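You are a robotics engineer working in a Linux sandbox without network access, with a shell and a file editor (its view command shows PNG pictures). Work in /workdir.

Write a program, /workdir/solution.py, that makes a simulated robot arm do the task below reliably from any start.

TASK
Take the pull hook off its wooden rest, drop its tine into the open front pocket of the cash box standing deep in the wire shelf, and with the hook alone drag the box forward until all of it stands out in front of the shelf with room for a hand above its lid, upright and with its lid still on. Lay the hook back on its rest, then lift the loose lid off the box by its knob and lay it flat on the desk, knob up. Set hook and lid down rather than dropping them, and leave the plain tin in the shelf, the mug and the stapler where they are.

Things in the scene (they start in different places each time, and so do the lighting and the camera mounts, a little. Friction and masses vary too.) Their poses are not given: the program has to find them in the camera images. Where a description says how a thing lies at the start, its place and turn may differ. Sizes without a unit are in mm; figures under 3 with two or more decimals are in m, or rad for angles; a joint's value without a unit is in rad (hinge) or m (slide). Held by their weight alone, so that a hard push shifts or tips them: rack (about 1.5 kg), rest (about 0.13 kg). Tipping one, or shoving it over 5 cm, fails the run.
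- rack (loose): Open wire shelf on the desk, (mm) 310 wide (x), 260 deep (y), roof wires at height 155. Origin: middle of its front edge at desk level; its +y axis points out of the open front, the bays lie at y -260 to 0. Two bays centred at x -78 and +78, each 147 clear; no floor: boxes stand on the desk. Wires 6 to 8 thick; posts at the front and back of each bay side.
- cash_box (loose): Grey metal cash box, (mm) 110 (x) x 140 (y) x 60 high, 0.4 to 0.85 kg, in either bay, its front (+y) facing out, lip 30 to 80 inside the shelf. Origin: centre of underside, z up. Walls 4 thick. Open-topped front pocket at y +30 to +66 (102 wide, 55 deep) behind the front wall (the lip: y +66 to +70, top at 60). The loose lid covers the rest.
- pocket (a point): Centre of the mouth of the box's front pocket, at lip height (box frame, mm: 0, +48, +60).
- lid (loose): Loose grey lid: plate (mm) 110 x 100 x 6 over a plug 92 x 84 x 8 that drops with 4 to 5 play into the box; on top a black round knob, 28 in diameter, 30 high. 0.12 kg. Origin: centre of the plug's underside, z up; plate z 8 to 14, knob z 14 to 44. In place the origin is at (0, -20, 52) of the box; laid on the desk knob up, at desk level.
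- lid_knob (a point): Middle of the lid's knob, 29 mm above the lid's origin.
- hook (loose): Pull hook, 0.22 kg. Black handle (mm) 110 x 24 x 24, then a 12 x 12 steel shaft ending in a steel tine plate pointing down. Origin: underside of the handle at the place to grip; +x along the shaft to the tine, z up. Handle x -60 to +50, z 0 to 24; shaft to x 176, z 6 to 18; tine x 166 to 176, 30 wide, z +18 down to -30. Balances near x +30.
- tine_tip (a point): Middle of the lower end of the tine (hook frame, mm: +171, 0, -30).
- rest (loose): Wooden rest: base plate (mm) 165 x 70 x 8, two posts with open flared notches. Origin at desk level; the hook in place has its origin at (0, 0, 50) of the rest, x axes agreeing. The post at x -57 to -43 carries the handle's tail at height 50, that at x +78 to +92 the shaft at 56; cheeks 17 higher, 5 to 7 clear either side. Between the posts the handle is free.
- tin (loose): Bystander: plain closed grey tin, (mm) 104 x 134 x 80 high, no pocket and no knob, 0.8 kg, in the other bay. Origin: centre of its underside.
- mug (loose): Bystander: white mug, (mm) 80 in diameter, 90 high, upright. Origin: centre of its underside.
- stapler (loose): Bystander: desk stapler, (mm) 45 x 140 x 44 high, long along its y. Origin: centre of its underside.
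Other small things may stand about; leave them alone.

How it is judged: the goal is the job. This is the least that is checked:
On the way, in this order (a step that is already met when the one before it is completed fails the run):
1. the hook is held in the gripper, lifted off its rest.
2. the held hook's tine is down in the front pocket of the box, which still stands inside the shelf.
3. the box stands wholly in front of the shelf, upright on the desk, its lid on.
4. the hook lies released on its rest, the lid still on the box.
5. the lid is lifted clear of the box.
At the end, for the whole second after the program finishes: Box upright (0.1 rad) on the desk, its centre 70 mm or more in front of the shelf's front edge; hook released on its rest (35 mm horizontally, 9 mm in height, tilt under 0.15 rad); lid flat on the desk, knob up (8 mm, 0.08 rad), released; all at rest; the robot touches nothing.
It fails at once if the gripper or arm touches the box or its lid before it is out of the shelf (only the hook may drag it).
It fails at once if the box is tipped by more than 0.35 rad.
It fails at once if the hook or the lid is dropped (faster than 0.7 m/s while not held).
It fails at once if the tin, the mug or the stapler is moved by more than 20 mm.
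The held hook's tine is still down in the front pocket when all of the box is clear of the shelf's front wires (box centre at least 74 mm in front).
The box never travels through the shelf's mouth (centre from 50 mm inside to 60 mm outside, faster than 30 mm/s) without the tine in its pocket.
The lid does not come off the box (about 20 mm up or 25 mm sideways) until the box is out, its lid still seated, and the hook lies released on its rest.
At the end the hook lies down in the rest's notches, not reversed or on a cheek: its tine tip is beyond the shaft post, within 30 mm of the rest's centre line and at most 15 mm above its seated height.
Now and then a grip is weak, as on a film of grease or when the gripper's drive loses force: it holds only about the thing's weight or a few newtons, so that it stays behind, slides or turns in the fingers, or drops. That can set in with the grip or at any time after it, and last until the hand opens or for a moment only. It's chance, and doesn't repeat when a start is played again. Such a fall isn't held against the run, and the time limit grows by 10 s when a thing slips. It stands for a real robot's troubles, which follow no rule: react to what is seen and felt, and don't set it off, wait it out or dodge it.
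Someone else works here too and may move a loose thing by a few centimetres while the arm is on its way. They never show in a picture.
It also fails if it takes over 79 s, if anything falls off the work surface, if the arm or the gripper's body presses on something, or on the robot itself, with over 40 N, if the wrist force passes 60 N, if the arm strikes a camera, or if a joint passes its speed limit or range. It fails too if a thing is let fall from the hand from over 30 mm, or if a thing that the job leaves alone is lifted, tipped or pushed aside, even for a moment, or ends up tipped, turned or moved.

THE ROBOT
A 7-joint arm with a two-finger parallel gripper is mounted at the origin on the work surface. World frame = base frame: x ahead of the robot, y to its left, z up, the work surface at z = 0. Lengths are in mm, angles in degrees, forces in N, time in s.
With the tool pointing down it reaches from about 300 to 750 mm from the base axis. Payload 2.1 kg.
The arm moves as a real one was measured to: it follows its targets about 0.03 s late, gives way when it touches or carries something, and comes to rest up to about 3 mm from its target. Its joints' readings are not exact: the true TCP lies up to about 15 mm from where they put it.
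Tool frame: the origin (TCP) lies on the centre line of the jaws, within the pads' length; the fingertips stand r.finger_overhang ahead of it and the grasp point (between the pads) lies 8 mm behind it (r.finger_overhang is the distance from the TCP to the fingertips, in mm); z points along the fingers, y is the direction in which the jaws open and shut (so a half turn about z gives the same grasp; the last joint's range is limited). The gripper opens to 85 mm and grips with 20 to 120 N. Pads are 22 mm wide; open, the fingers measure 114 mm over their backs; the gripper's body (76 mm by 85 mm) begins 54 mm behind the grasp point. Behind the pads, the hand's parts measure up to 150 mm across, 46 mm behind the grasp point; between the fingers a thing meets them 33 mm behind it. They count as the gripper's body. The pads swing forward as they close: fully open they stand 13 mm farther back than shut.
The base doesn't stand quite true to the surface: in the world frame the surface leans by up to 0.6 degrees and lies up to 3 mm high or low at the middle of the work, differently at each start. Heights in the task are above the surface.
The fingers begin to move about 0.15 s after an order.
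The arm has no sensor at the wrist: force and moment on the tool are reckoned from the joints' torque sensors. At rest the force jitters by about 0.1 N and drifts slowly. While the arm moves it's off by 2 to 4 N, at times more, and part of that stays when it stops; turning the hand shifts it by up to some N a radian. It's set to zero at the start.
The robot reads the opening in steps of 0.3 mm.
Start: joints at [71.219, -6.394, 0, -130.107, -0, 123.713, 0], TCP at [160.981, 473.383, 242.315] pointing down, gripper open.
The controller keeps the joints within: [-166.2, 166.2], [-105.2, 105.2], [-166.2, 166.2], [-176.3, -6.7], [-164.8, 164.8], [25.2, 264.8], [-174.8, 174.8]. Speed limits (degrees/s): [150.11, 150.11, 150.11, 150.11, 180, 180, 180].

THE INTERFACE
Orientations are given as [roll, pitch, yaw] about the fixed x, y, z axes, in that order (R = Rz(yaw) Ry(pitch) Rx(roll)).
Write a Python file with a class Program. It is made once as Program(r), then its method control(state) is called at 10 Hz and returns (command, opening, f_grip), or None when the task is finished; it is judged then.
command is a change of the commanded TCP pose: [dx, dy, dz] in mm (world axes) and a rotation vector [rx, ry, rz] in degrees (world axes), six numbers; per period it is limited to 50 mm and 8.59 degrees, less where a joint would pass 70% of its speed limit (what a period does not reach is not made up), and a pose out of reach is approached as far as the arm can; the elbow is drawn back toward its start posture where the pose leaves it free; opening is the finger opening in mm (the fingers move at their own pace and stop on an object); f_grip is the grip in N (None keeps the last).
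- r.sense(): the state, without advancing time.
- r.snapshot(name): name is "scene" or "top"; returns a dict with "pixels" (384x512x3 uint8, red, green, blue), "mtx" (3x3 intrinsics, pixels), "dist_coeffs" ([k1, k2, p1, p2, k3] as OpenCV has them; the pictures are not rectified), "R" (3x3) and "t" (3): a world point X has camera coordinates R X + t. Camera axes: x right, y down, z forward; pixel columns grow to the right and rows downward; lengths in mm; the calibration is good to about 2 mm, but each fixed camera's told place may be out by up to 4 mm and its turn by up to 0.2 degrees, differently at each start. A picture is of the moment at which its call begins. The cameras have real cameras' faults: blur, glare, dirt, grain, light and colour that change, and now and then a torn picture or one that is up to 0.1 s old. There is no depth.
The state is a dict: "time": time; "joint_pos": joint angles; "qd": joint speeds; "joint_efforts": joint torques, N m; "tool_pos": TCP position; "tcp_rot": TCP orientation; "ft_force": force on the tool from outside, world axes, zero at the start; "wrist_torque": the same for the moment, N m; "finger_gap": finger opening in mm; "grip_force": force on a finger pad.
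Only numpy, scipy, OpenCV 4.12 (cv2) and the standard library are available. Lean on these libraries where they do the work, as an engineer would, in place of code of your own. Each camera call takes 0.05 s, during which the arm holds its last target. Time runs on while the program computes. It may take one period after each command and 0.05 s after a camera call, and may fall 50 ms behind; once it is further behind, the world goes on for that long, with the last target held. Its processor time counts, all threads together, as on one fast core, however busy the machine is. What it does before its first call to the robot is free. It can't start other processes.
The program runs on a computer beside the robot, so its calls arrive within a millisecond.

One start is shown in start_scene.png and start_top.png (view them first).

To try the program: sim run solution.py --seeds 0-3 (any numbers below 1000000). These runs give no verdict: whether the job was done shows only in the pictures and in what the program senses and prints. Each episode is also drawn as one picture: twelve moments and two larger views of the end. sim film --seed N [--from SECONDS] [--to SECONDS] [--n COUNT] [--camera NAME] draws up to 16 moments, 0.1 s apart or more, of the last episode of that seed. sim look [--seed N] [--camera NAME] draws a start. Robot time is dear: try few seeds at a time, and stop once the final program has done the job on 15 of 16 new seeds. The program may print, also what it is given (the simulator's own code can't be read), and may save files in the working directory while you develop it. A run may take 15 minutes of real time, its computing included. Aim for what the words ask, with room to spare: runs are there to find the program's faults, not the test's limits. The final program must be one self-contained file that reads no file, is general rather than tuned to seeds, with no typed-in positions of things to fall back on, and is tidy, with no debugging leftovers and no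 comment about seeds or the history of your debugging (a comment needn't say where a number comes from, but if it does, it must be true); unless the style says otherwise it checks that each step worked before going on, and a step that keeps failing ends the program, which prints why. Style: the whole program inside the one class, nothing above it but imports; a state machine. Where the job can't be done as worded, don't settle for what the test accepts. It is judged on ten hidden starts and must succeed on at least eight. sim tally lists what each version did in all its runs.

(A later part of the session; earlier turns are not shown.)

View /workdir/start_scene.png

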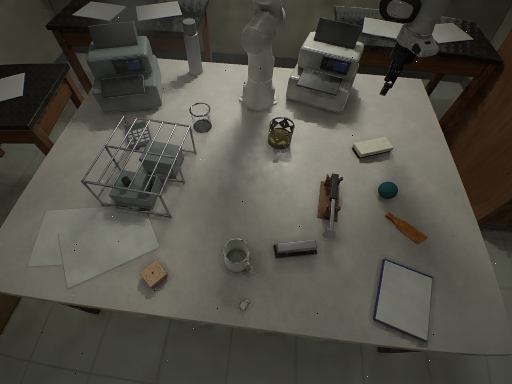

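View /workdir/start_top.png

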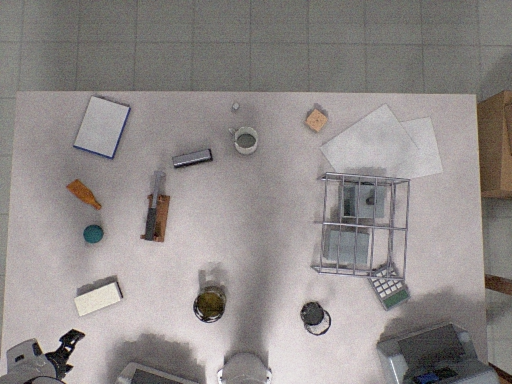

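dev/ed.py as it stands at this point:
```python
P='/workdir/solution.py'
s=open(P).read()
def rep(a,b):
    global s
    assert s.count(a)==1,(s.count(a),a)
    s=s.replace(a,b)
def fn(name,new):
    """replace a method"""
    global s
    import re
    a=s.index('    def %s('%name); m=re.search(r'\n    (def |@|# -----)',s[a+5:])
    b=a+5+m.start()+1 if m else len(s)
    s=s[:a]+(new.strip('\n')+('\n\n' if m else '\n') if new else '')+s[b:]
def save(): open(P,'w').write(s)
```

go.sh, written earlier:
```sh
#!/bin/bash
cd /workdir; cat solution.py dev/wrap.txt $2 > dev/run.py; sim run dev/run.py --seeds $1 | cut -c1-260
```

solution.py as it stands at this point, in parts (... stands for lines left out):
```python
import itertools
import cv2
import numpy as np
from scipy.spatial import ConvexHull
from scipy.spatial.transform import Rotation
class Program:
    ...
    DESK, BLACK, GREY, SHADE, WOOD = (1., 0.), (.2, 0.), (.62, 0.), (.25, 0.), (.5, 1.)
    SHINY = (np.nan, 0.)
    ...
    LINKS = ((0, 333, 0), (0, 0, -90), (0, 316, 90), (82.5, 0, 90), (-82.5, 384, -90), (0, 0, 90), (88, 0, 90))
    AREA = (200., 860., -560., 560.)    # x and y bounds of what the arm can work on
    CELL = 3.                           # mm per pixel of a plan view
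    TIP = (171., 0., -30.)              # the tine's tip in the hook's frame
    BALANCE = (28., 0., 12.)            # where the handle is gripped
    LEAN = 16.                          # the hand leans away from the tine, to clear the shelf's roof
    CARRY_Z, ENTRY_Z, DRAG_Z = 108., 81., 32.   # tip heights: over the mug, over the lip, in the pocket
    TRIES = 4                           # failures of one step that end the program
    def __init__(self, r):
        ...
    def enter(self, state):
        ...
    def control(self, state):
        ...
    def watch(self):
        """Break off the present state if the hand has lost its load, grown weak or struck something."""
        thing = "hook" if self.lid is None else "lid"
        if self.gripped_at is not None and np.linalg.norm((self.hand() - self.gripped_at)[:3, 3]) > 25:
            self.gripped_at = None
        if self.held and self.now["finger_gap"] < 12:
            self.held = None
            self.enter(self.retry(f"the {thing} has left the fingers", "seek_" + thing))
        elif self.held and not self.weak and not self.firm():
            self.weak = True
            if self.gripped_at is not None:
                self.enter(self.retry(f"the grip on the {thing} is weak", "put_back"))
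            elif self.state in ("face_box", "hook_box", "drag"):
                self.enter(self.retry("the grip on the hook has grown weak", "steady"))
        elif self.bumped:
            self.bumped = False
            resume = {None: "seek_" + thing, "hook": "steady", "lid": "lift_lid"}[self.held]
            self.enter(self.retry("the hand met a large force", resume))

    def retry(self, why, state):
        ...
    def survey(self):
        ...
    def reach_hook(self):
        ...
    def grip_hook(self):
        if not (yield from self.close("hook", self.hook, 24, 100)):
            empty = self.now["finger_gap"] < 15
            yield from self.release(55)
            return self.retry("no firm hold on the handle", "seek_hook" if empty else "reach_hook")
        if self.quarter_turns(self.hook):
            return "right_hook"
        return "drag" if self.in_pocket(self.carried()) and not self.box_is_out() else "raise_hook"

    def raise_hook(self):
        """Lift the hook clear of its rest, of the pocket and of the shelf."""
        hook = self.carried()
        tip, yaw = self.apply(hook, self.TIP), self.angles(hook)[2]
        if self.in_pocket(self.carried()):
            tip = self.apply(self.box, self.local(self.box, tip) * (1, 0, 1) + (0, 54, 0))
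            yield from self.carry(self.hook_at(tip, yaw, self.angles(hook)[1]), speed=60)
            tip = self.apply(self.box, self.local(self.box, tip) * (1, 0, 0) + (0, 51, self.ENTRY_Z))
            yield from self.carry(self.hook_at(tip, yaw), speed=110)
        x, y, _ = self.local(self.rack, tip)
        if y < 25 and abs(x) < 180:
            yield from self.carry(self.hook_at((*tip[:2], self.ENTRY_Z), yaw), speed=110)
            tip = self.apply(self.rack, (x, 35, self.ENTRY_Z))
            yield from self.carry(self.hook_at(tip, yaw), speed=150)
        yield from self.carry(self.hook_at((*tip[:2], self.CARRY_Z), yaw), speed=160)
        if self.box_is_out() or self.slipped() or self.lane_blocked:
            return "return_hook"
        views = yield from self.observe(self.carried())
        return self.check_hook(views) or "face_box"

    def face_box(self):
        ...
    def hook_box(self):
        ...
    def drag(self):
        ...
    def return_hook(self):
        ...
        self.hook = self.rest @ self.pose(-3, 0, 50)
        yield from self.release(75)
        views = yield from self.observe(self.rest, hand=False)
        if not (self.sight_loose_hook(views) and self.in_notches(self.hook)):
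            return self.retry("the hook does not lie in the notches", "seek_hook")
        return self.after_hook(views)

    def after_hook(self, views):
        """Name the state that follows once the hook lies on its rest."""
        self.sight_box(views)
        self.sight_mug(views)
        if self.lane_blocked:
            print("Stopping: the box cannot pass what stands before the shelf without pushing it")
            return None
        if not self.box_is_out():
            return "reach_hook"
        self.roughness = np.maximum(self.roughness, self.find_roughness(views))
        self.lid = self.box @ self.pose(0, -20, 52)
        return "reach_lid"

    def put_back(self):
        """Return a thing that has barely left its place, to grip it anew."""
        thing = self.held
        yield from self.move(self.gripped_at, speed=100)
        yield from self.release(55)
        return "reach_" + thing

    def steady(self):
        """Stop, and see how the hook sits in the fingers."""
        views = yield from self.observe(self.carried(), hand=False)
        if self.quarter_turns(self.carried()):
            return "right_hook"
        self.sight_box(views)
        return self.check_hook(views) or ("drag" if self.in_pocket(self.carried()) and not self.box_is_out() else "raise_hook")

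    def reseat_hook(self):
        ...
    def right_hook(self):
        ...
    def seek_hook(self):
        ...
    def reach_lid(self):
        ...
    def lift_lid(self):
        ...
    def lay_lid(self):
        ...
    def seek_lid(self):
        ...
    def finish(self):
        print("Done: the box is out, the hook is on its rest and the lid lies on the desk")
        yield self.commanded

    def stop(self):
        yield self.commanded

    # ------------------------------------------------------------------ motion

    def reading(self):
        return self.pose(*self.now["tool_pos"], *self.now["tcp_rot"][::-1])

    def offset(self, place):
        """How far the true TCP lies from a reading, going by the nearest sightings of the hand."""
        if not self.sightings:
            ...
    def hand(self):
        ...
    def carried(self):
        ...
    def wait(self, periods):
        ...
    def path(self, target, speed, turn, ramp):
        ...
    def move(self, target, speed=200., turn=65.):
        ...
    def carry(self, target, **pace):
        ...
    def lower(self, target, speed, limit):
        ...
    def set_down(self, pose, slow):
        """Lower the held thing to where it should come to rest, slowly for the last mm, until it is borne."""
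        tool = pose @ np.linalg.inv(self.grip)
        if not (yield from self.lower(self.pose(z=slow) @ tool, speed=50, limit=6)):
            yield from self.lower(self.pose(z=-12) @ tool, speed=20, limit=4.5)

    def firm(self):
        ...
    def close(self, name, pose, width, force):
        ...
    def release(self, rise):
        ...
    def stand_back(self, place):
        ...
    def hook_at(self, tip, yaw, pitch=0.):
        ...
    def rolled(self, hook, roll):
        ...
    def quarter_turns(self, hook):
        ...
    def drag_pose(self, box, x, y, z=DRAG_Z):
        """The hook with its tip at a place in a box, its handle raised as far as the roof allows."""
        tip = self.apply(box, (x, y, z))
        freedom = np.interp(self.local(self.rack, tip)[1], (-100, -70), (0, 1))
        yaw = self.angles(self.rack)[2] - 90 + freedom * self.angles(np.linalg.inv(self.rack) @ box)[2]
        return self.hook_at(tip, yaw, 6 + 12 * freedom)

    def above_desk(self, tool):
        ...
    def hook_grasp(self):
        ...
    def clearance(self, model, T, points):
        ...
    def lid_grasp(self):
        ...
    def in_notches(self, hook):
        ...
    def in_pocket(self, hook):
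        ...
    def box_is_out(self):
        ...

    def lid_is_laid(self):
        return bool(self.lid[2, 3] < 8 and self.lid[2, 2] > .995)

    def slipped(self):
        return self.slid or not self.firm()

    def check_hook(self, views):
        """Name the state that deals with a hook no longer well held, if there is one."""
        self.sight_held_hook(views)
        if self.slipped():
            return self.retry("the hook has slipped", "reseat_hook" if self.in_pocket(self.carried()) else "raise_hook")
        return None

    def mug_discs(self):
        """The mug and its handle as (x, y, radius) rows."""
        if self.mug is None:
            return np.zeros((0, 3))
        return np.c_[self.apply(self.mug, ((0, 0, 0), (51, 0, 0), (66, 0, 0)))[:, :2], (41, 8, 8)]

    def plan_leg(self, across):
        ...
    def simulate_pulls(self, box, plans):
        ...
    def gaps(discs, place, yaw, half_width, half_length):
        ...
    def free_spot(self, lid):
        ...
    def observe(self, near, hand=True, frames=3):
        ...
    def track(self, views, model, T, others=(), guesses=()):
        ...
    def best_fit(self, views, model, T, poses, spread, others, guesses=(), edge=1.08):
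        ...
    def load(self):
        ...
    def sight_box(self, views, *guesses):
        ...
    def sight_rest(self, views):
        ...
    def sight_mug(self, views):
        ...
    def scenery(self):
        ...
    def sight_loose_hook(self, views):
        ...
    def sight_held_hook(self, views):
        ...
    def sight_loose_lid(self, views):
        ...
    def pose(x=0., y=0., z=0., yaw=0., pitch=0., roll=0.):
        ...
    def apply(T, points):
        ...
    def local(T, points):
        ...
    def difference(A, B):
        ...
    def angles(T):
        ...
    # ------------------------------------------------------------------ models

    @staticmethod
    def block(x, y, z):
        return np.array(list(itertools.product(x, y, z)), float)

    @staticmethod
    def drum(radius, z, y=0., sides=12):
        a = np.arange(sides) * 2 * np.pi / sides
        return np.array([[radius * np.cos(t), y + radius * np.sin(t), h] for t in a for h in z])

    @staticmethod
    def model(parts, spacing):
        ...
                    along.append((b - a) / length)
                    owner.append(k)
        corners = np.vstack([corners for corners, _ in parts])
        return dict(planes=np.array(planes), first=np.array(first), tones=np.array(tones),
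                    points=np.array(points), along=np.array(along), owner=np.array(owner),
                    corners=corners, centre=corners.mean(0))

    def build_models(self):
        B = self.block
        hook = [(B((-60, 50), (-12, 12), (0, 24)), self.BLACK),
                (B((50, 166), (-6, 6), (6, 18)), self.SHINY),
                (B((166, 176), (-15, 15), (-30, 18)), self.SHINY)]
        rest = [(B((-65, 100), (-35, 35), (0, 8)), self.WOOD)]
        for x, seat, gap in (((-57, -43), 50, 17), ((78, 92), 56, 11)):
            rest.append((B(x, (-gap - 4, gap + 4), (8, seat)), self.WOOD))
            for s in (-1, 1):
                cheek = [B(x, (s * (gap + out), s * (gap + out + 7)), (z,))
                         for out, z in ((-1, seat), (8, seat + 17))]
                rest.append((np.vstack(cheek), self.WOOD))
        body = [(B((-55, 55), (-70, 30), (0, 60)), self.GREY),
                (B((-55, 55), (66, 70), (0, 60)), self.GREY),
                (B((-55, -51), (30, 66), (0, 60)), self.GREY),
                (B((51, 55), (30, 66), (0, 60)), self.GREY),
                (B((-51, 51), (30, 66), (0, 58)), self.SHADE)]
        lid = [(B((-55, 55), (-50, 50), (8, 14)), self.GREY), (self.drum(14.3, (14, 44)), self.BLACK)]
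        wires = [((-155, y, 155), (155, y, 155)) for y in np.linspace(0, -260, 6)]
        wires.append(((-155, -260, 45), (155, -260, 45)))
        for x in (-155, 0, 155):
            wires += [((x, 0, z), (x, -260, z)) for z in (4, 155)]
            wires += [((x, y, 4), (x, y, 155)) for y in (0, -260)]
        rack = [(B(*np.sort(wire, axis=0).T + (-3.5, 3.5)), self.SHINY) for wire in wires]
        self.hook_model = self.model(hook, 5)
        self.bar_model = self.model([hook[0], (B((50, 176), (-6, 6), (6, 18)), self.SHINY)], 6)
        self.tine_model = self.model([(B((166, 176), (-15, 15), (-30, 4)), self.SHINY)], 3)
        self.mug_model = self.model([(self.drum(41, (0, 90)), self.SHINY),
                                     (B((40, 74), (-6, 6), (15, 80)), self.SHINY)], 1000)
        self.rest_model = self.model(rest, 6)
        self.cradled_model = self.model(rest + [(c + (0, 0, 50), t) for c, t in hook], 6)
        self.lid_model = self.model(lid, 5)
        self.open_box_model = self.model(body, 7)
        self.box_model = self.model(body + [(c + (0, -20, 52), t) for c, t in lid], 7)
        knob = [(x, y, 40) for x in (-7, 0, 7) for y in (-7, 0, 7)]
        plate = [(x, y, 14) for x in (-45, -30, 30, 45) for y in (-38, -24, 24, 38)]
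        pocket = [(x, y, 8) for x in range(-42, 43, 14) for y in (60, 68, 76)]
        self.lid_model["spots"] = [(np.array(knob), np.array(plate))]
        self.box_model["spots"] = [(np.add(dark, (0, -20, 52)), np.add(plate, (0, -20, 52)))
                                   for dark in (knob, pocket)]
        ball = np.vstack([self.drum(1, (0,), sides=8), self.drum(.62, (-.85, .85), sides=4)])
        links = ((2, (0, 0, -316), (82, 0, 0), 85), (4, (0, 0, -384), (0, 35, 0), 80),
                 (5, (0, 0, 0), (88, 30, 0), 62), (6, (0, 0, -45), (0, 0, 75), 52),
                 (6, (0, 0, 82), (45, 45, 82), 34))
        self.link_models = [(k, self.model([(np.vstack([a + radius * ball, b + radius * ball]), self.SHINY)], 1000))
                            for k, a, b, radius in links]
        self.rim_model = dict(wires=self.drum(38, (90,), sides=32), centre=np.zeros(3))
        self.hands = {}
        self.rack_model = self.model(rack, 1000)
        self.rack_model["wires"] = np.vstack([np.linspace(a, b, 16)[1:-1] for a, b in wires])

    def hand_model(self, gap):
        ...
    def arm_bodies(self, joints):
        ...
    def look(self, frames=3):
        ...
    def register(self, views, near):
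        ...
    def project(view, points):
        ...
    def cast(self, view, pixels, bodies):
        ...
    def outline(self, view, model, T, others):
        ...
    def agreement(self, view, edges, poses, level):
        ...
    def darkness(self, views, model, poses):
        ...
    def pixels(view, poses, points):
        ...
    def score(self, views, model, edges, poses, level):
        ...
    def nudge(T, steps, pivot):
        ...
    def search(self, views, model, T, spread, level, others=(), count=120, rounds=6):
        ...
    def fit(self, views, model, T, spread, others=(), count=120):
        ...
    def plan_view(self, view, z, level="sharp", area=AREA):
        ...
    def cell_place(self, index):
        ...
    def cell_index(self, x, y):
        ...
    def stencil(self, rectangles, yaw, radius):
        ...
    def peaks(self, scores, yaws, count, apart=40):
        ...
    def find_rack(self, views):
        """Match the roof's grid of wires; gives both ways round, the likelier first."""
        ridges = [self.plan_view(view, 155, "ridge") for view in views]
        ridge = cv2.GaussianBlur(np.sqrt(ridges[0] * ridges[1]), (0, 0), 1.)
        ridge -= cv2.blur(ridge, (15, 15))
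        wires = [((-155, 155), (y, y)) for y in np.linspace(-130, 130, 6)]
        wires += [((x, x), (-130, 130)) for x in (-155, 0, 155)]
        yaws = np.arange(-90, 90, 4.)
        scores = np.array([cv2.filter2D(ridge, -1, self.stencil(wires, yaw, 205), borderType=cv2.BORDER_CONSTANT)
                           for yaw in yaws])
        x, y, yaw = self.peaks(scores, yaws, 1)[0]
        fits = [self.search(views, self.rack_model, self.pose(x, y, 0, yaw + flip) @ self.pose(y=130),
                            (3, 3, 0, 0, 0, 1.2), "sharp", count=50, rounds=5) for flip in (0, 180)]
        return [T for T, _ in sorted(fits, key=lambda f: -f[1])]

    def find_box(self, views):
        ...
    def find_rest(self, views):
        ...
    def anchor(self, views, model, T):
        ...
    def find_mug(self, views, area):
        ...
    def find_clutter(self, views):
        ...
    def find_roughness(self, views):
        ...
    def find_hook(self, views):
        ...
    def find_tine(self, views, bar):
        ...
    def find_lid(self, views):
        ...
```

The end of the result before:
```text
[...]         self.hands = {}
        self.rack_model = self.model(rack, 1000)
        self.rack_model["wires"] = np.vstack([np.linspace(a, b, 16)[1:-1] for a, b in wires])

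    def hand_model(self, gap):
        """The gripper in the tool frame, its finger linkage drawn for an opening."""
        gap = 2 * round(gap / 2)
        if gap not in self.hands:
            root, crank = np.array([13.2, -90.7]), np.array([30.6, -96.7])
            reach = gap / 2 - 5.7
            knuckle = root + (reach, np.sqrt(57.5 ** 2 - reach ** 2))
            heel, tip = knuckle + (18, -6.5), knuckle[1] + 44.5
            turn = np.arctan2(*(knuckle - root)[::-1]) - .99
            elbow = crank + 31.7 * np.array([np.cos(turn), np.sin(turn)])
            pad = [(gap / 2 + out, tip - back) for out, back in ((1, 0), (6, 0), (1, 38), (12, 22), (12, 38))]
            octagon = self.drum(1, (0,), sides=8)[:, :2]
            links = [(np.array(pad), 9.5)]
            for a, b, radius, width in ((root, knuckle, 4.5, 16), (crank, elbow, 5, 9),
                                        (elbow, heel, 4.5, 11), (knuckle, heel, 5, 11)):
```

```bash
cd /workdir/dev; cat > e9.py <<'E'
from ed import *
rep('''            elif self.state in ("face_box", "hook_box", "drag"):
                self.enter(self.retry("the grip on the hook has grown weak", "steady"))
''','''            elif self.state in ("raise_hook", "face_box", "hook_box", "drag", "return_hook"):
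                if np.linalg.norm((self.carried() - self.rest)[:2, 3]) > 40:
                    self.enter(self.retry("the grip on the hook has grown weak", "steady"))
''')
rep('''        return self.check_hook(views) or ("drag" if self.in_pocket(self.carried()) and not self.box_is_out() else "raise_hook")
''','''        return self.check_hook(views) or self.after_grip()
''')
rep('''        if self.quarter_turns(self.hook):
            return "right_hook"
        return "drag" if self.in_pocket(self.carried()) and not self.box_is_out() else "raise_hook"
''','''        return "right_hook" if self.quarter_turns(self.hook) else self.after_grip()
''')
import ed
i=ed.s.index("    def after_hook("); j=ed.s.index("    def put_back(")
blk=ed.s[i:j]; ed.s=ed.s[:i]+ed.s[j:]
i=ed.s.index("    def check_hook("); j=ed.s.index("    def mug_discs(")
chk=ed.s[i:j]; ed.s=ed.s[:i]+ed.s[j:]
chk=chk.replace('''            return self.retry("the hook has slipped", "reseat_hook" if self.in_pocket(self.carried()) else "raise_hook")
''','''            cure = "reseat_hook" if self.in_pocket(self.carried()) else "raise_hook"
            return self.retry("the hook has slipped", cure)
''')
rep("    # ------------------------------------------------------------------ motion\n",
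'''    # ------------------------------------------------------------------ shared transitions

    def after_grip(self):
        """Name the state that follows once the hook is firmly held."""
        return "drag" if self.in_pocket(self.carried()) and not self.box_is_out() else "raise_hook"

'''+blk+chk+"    # ------------------------------------------------------------------ motion\n")
rep('''        if self.in_pocket(self.carried()):
            tip = self.apply(self.box, self.local''','''        if self.in_pocket(hook):
            tip = self.apply(self.box, self.local''')
rep('''        freedom = np.interp(self.local(self.rack, tip)[1], (-100, -70), (0, 1))
        yaw = self.angles(self.rack)[2] - 90 + freedom * self.angles(np.linalg.inv(self.rack) @ box)[2]
        return self.hook_at(tip, yaw, 6 + 12 * freedom)
''','''        out = self.local(self.rack, tip)[1]
        askew = np.interp(out, (-100, -70), (0, self.angles(np.linalg.inv(self.rack) @ box)[2]))
        pitch = np.interp(out, (-120, -100, -70), (0, 6, 18))
        return self.hook_at(tip, self.angles(self.rack)[2] - 90 + askew, pitch)
''')
rep("def drum(radius, z, y=0., sides=12):","def drum(radius, z, sides=12):")
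rep("y + radius * np.sin(t)","radius * np.sin(t)")
rep('(3, 3, 0, 0, 0, 1.2), "sharp"','(3, 3, 0, 0, 0, 1.2), "ridge"')
rep("slowly for the last mm, until it is borne.","until it is borne; the last `slow` mm creep.") 
rep("Lower the held thing to where it should come to rest, until","Lower the held thing toward a pose until")
rep('''    def build_models(self):
''','''    def build_models(self):
        """Solid models of the things. "spots" pairs dark places with lighter ones; "wires" are thin lines."""
''')
save()
E
python3 e9.py; awk 'length>120{print FILENAME": "FNR": "$0}' ../solution.py
sed -i "s/^PLAN=.*/PLAN={0:('face_box',12),1:('return_hook',7),2:('face_box',10),3:('return_hook',9)}/" inj1.txt; cd ..; dev/go.sh 0-2 dev/inj1.txt; grep -h -E "==>" data/run_*.txt | tr '\n' ' ' | sed 's/==> //g; s/0.0 survey/\n/g'
```

```text
../solution.py: 1210:         ridge = [cv2.remap(view["ridge"], *self.pixels(view, poses, handle), cv2.INTER_LINEAR).mean(1) for view in views]
seed 0: ran (53.39 s, 3.19 s of it while the program computed)
  peaks (forces smoothed over 0.04 s; joint_speed as a share of its limit): {'wrist_N': 9.24, 'joint_speed': 0.3}
  printed:
    8.6 face_box: the hook has slipped
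    8.9 raise_hook: the hook has left the fingers
    Done: the box is out, the hook is on its rest and the lid lies on the desk
    log 6470_460 t=51.9 min grip 0
seed 1: ran (46.72 s, 3.22 s of it while the program computed)
  peaks (forces smoothed over 0.04 s; joint_speed as a share of its limit): {'wrist_N': 6.13, 'joint_speed': 0.39}
  printed:
    23.0 return_hook: the hook has left the fingers
    36.9 return_hook: the hook came down beside the notches
    40.9 return_hook: the hook came down beside the notches
    45.1 Stopping, return_hook keeps failing: the hook came down beside the notches
    log 6472_423 t=45.2 min grip 0
seed 2: ran (52.46 s, 2.86 s of it while the program computed)
  peaks (forces smoothed over 0.04 s; joint_speed as a share of its limit): {'wrist_N': 4.25, 'joint_speed': 0.35}
  printed:
    8.3 face_box: the hook has left the fingers
    Done: the box is out, the hook is on its rest and the lid lies on the desk
    log 6471_515 t=51.0 min grip 0
seed 0 drawn, picture: /workdir/pics/film_86_0.png
seed 1 drawn, picture: /workdir/pics/film_86_1.png
seed 2 drawn, picture: /workdir/pics/film_86_2.png
3 run

 0.1 reach_hook 4.5 grip_hook 5.0 raise_hook 6.3 face_box 8.6 raise_hook 8.9 seek_hook 12.0 reach_hook 16.7 grip_hook 17.2 raise_hook 19.9 face_box 20.9 hook_box 24.4 drag 30.8 raise_hook 32.8 return_hook 40.3 reach_lid 44.5 lift_lid 45.4 lay_lid 51.8 finish 51.9 None 
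 0.1 reach_hook 4.7 grip_hook 5.2 raise_hook 6.5 face_box 8.3 seek_hook 11.6 reach_hook 16.2 grip_hook 16.7 raise_hook 18.3 face_box 19.6 hook_box 23.2 drag 29.7 raise_hook 31.7 return_hook 39.4 reach_lid 43.7 lift_lid 44.6 lay_lid 50.9 finish 51.0 None 
 0.1 reach_hook 4.3 grip_hook 4.8 raise_hook 6.2 face_box 8.4 hook_box 11.9 drag 19.7 raise_hook 21.6 return_hook 23.0 seek_hook 26.0 reach_hook 30.4 grip_hook 30.9 raise_hook 32.1 return_hook 36.9 return_hook 40.9 return_hook 45.1 stop 45.2 None
```

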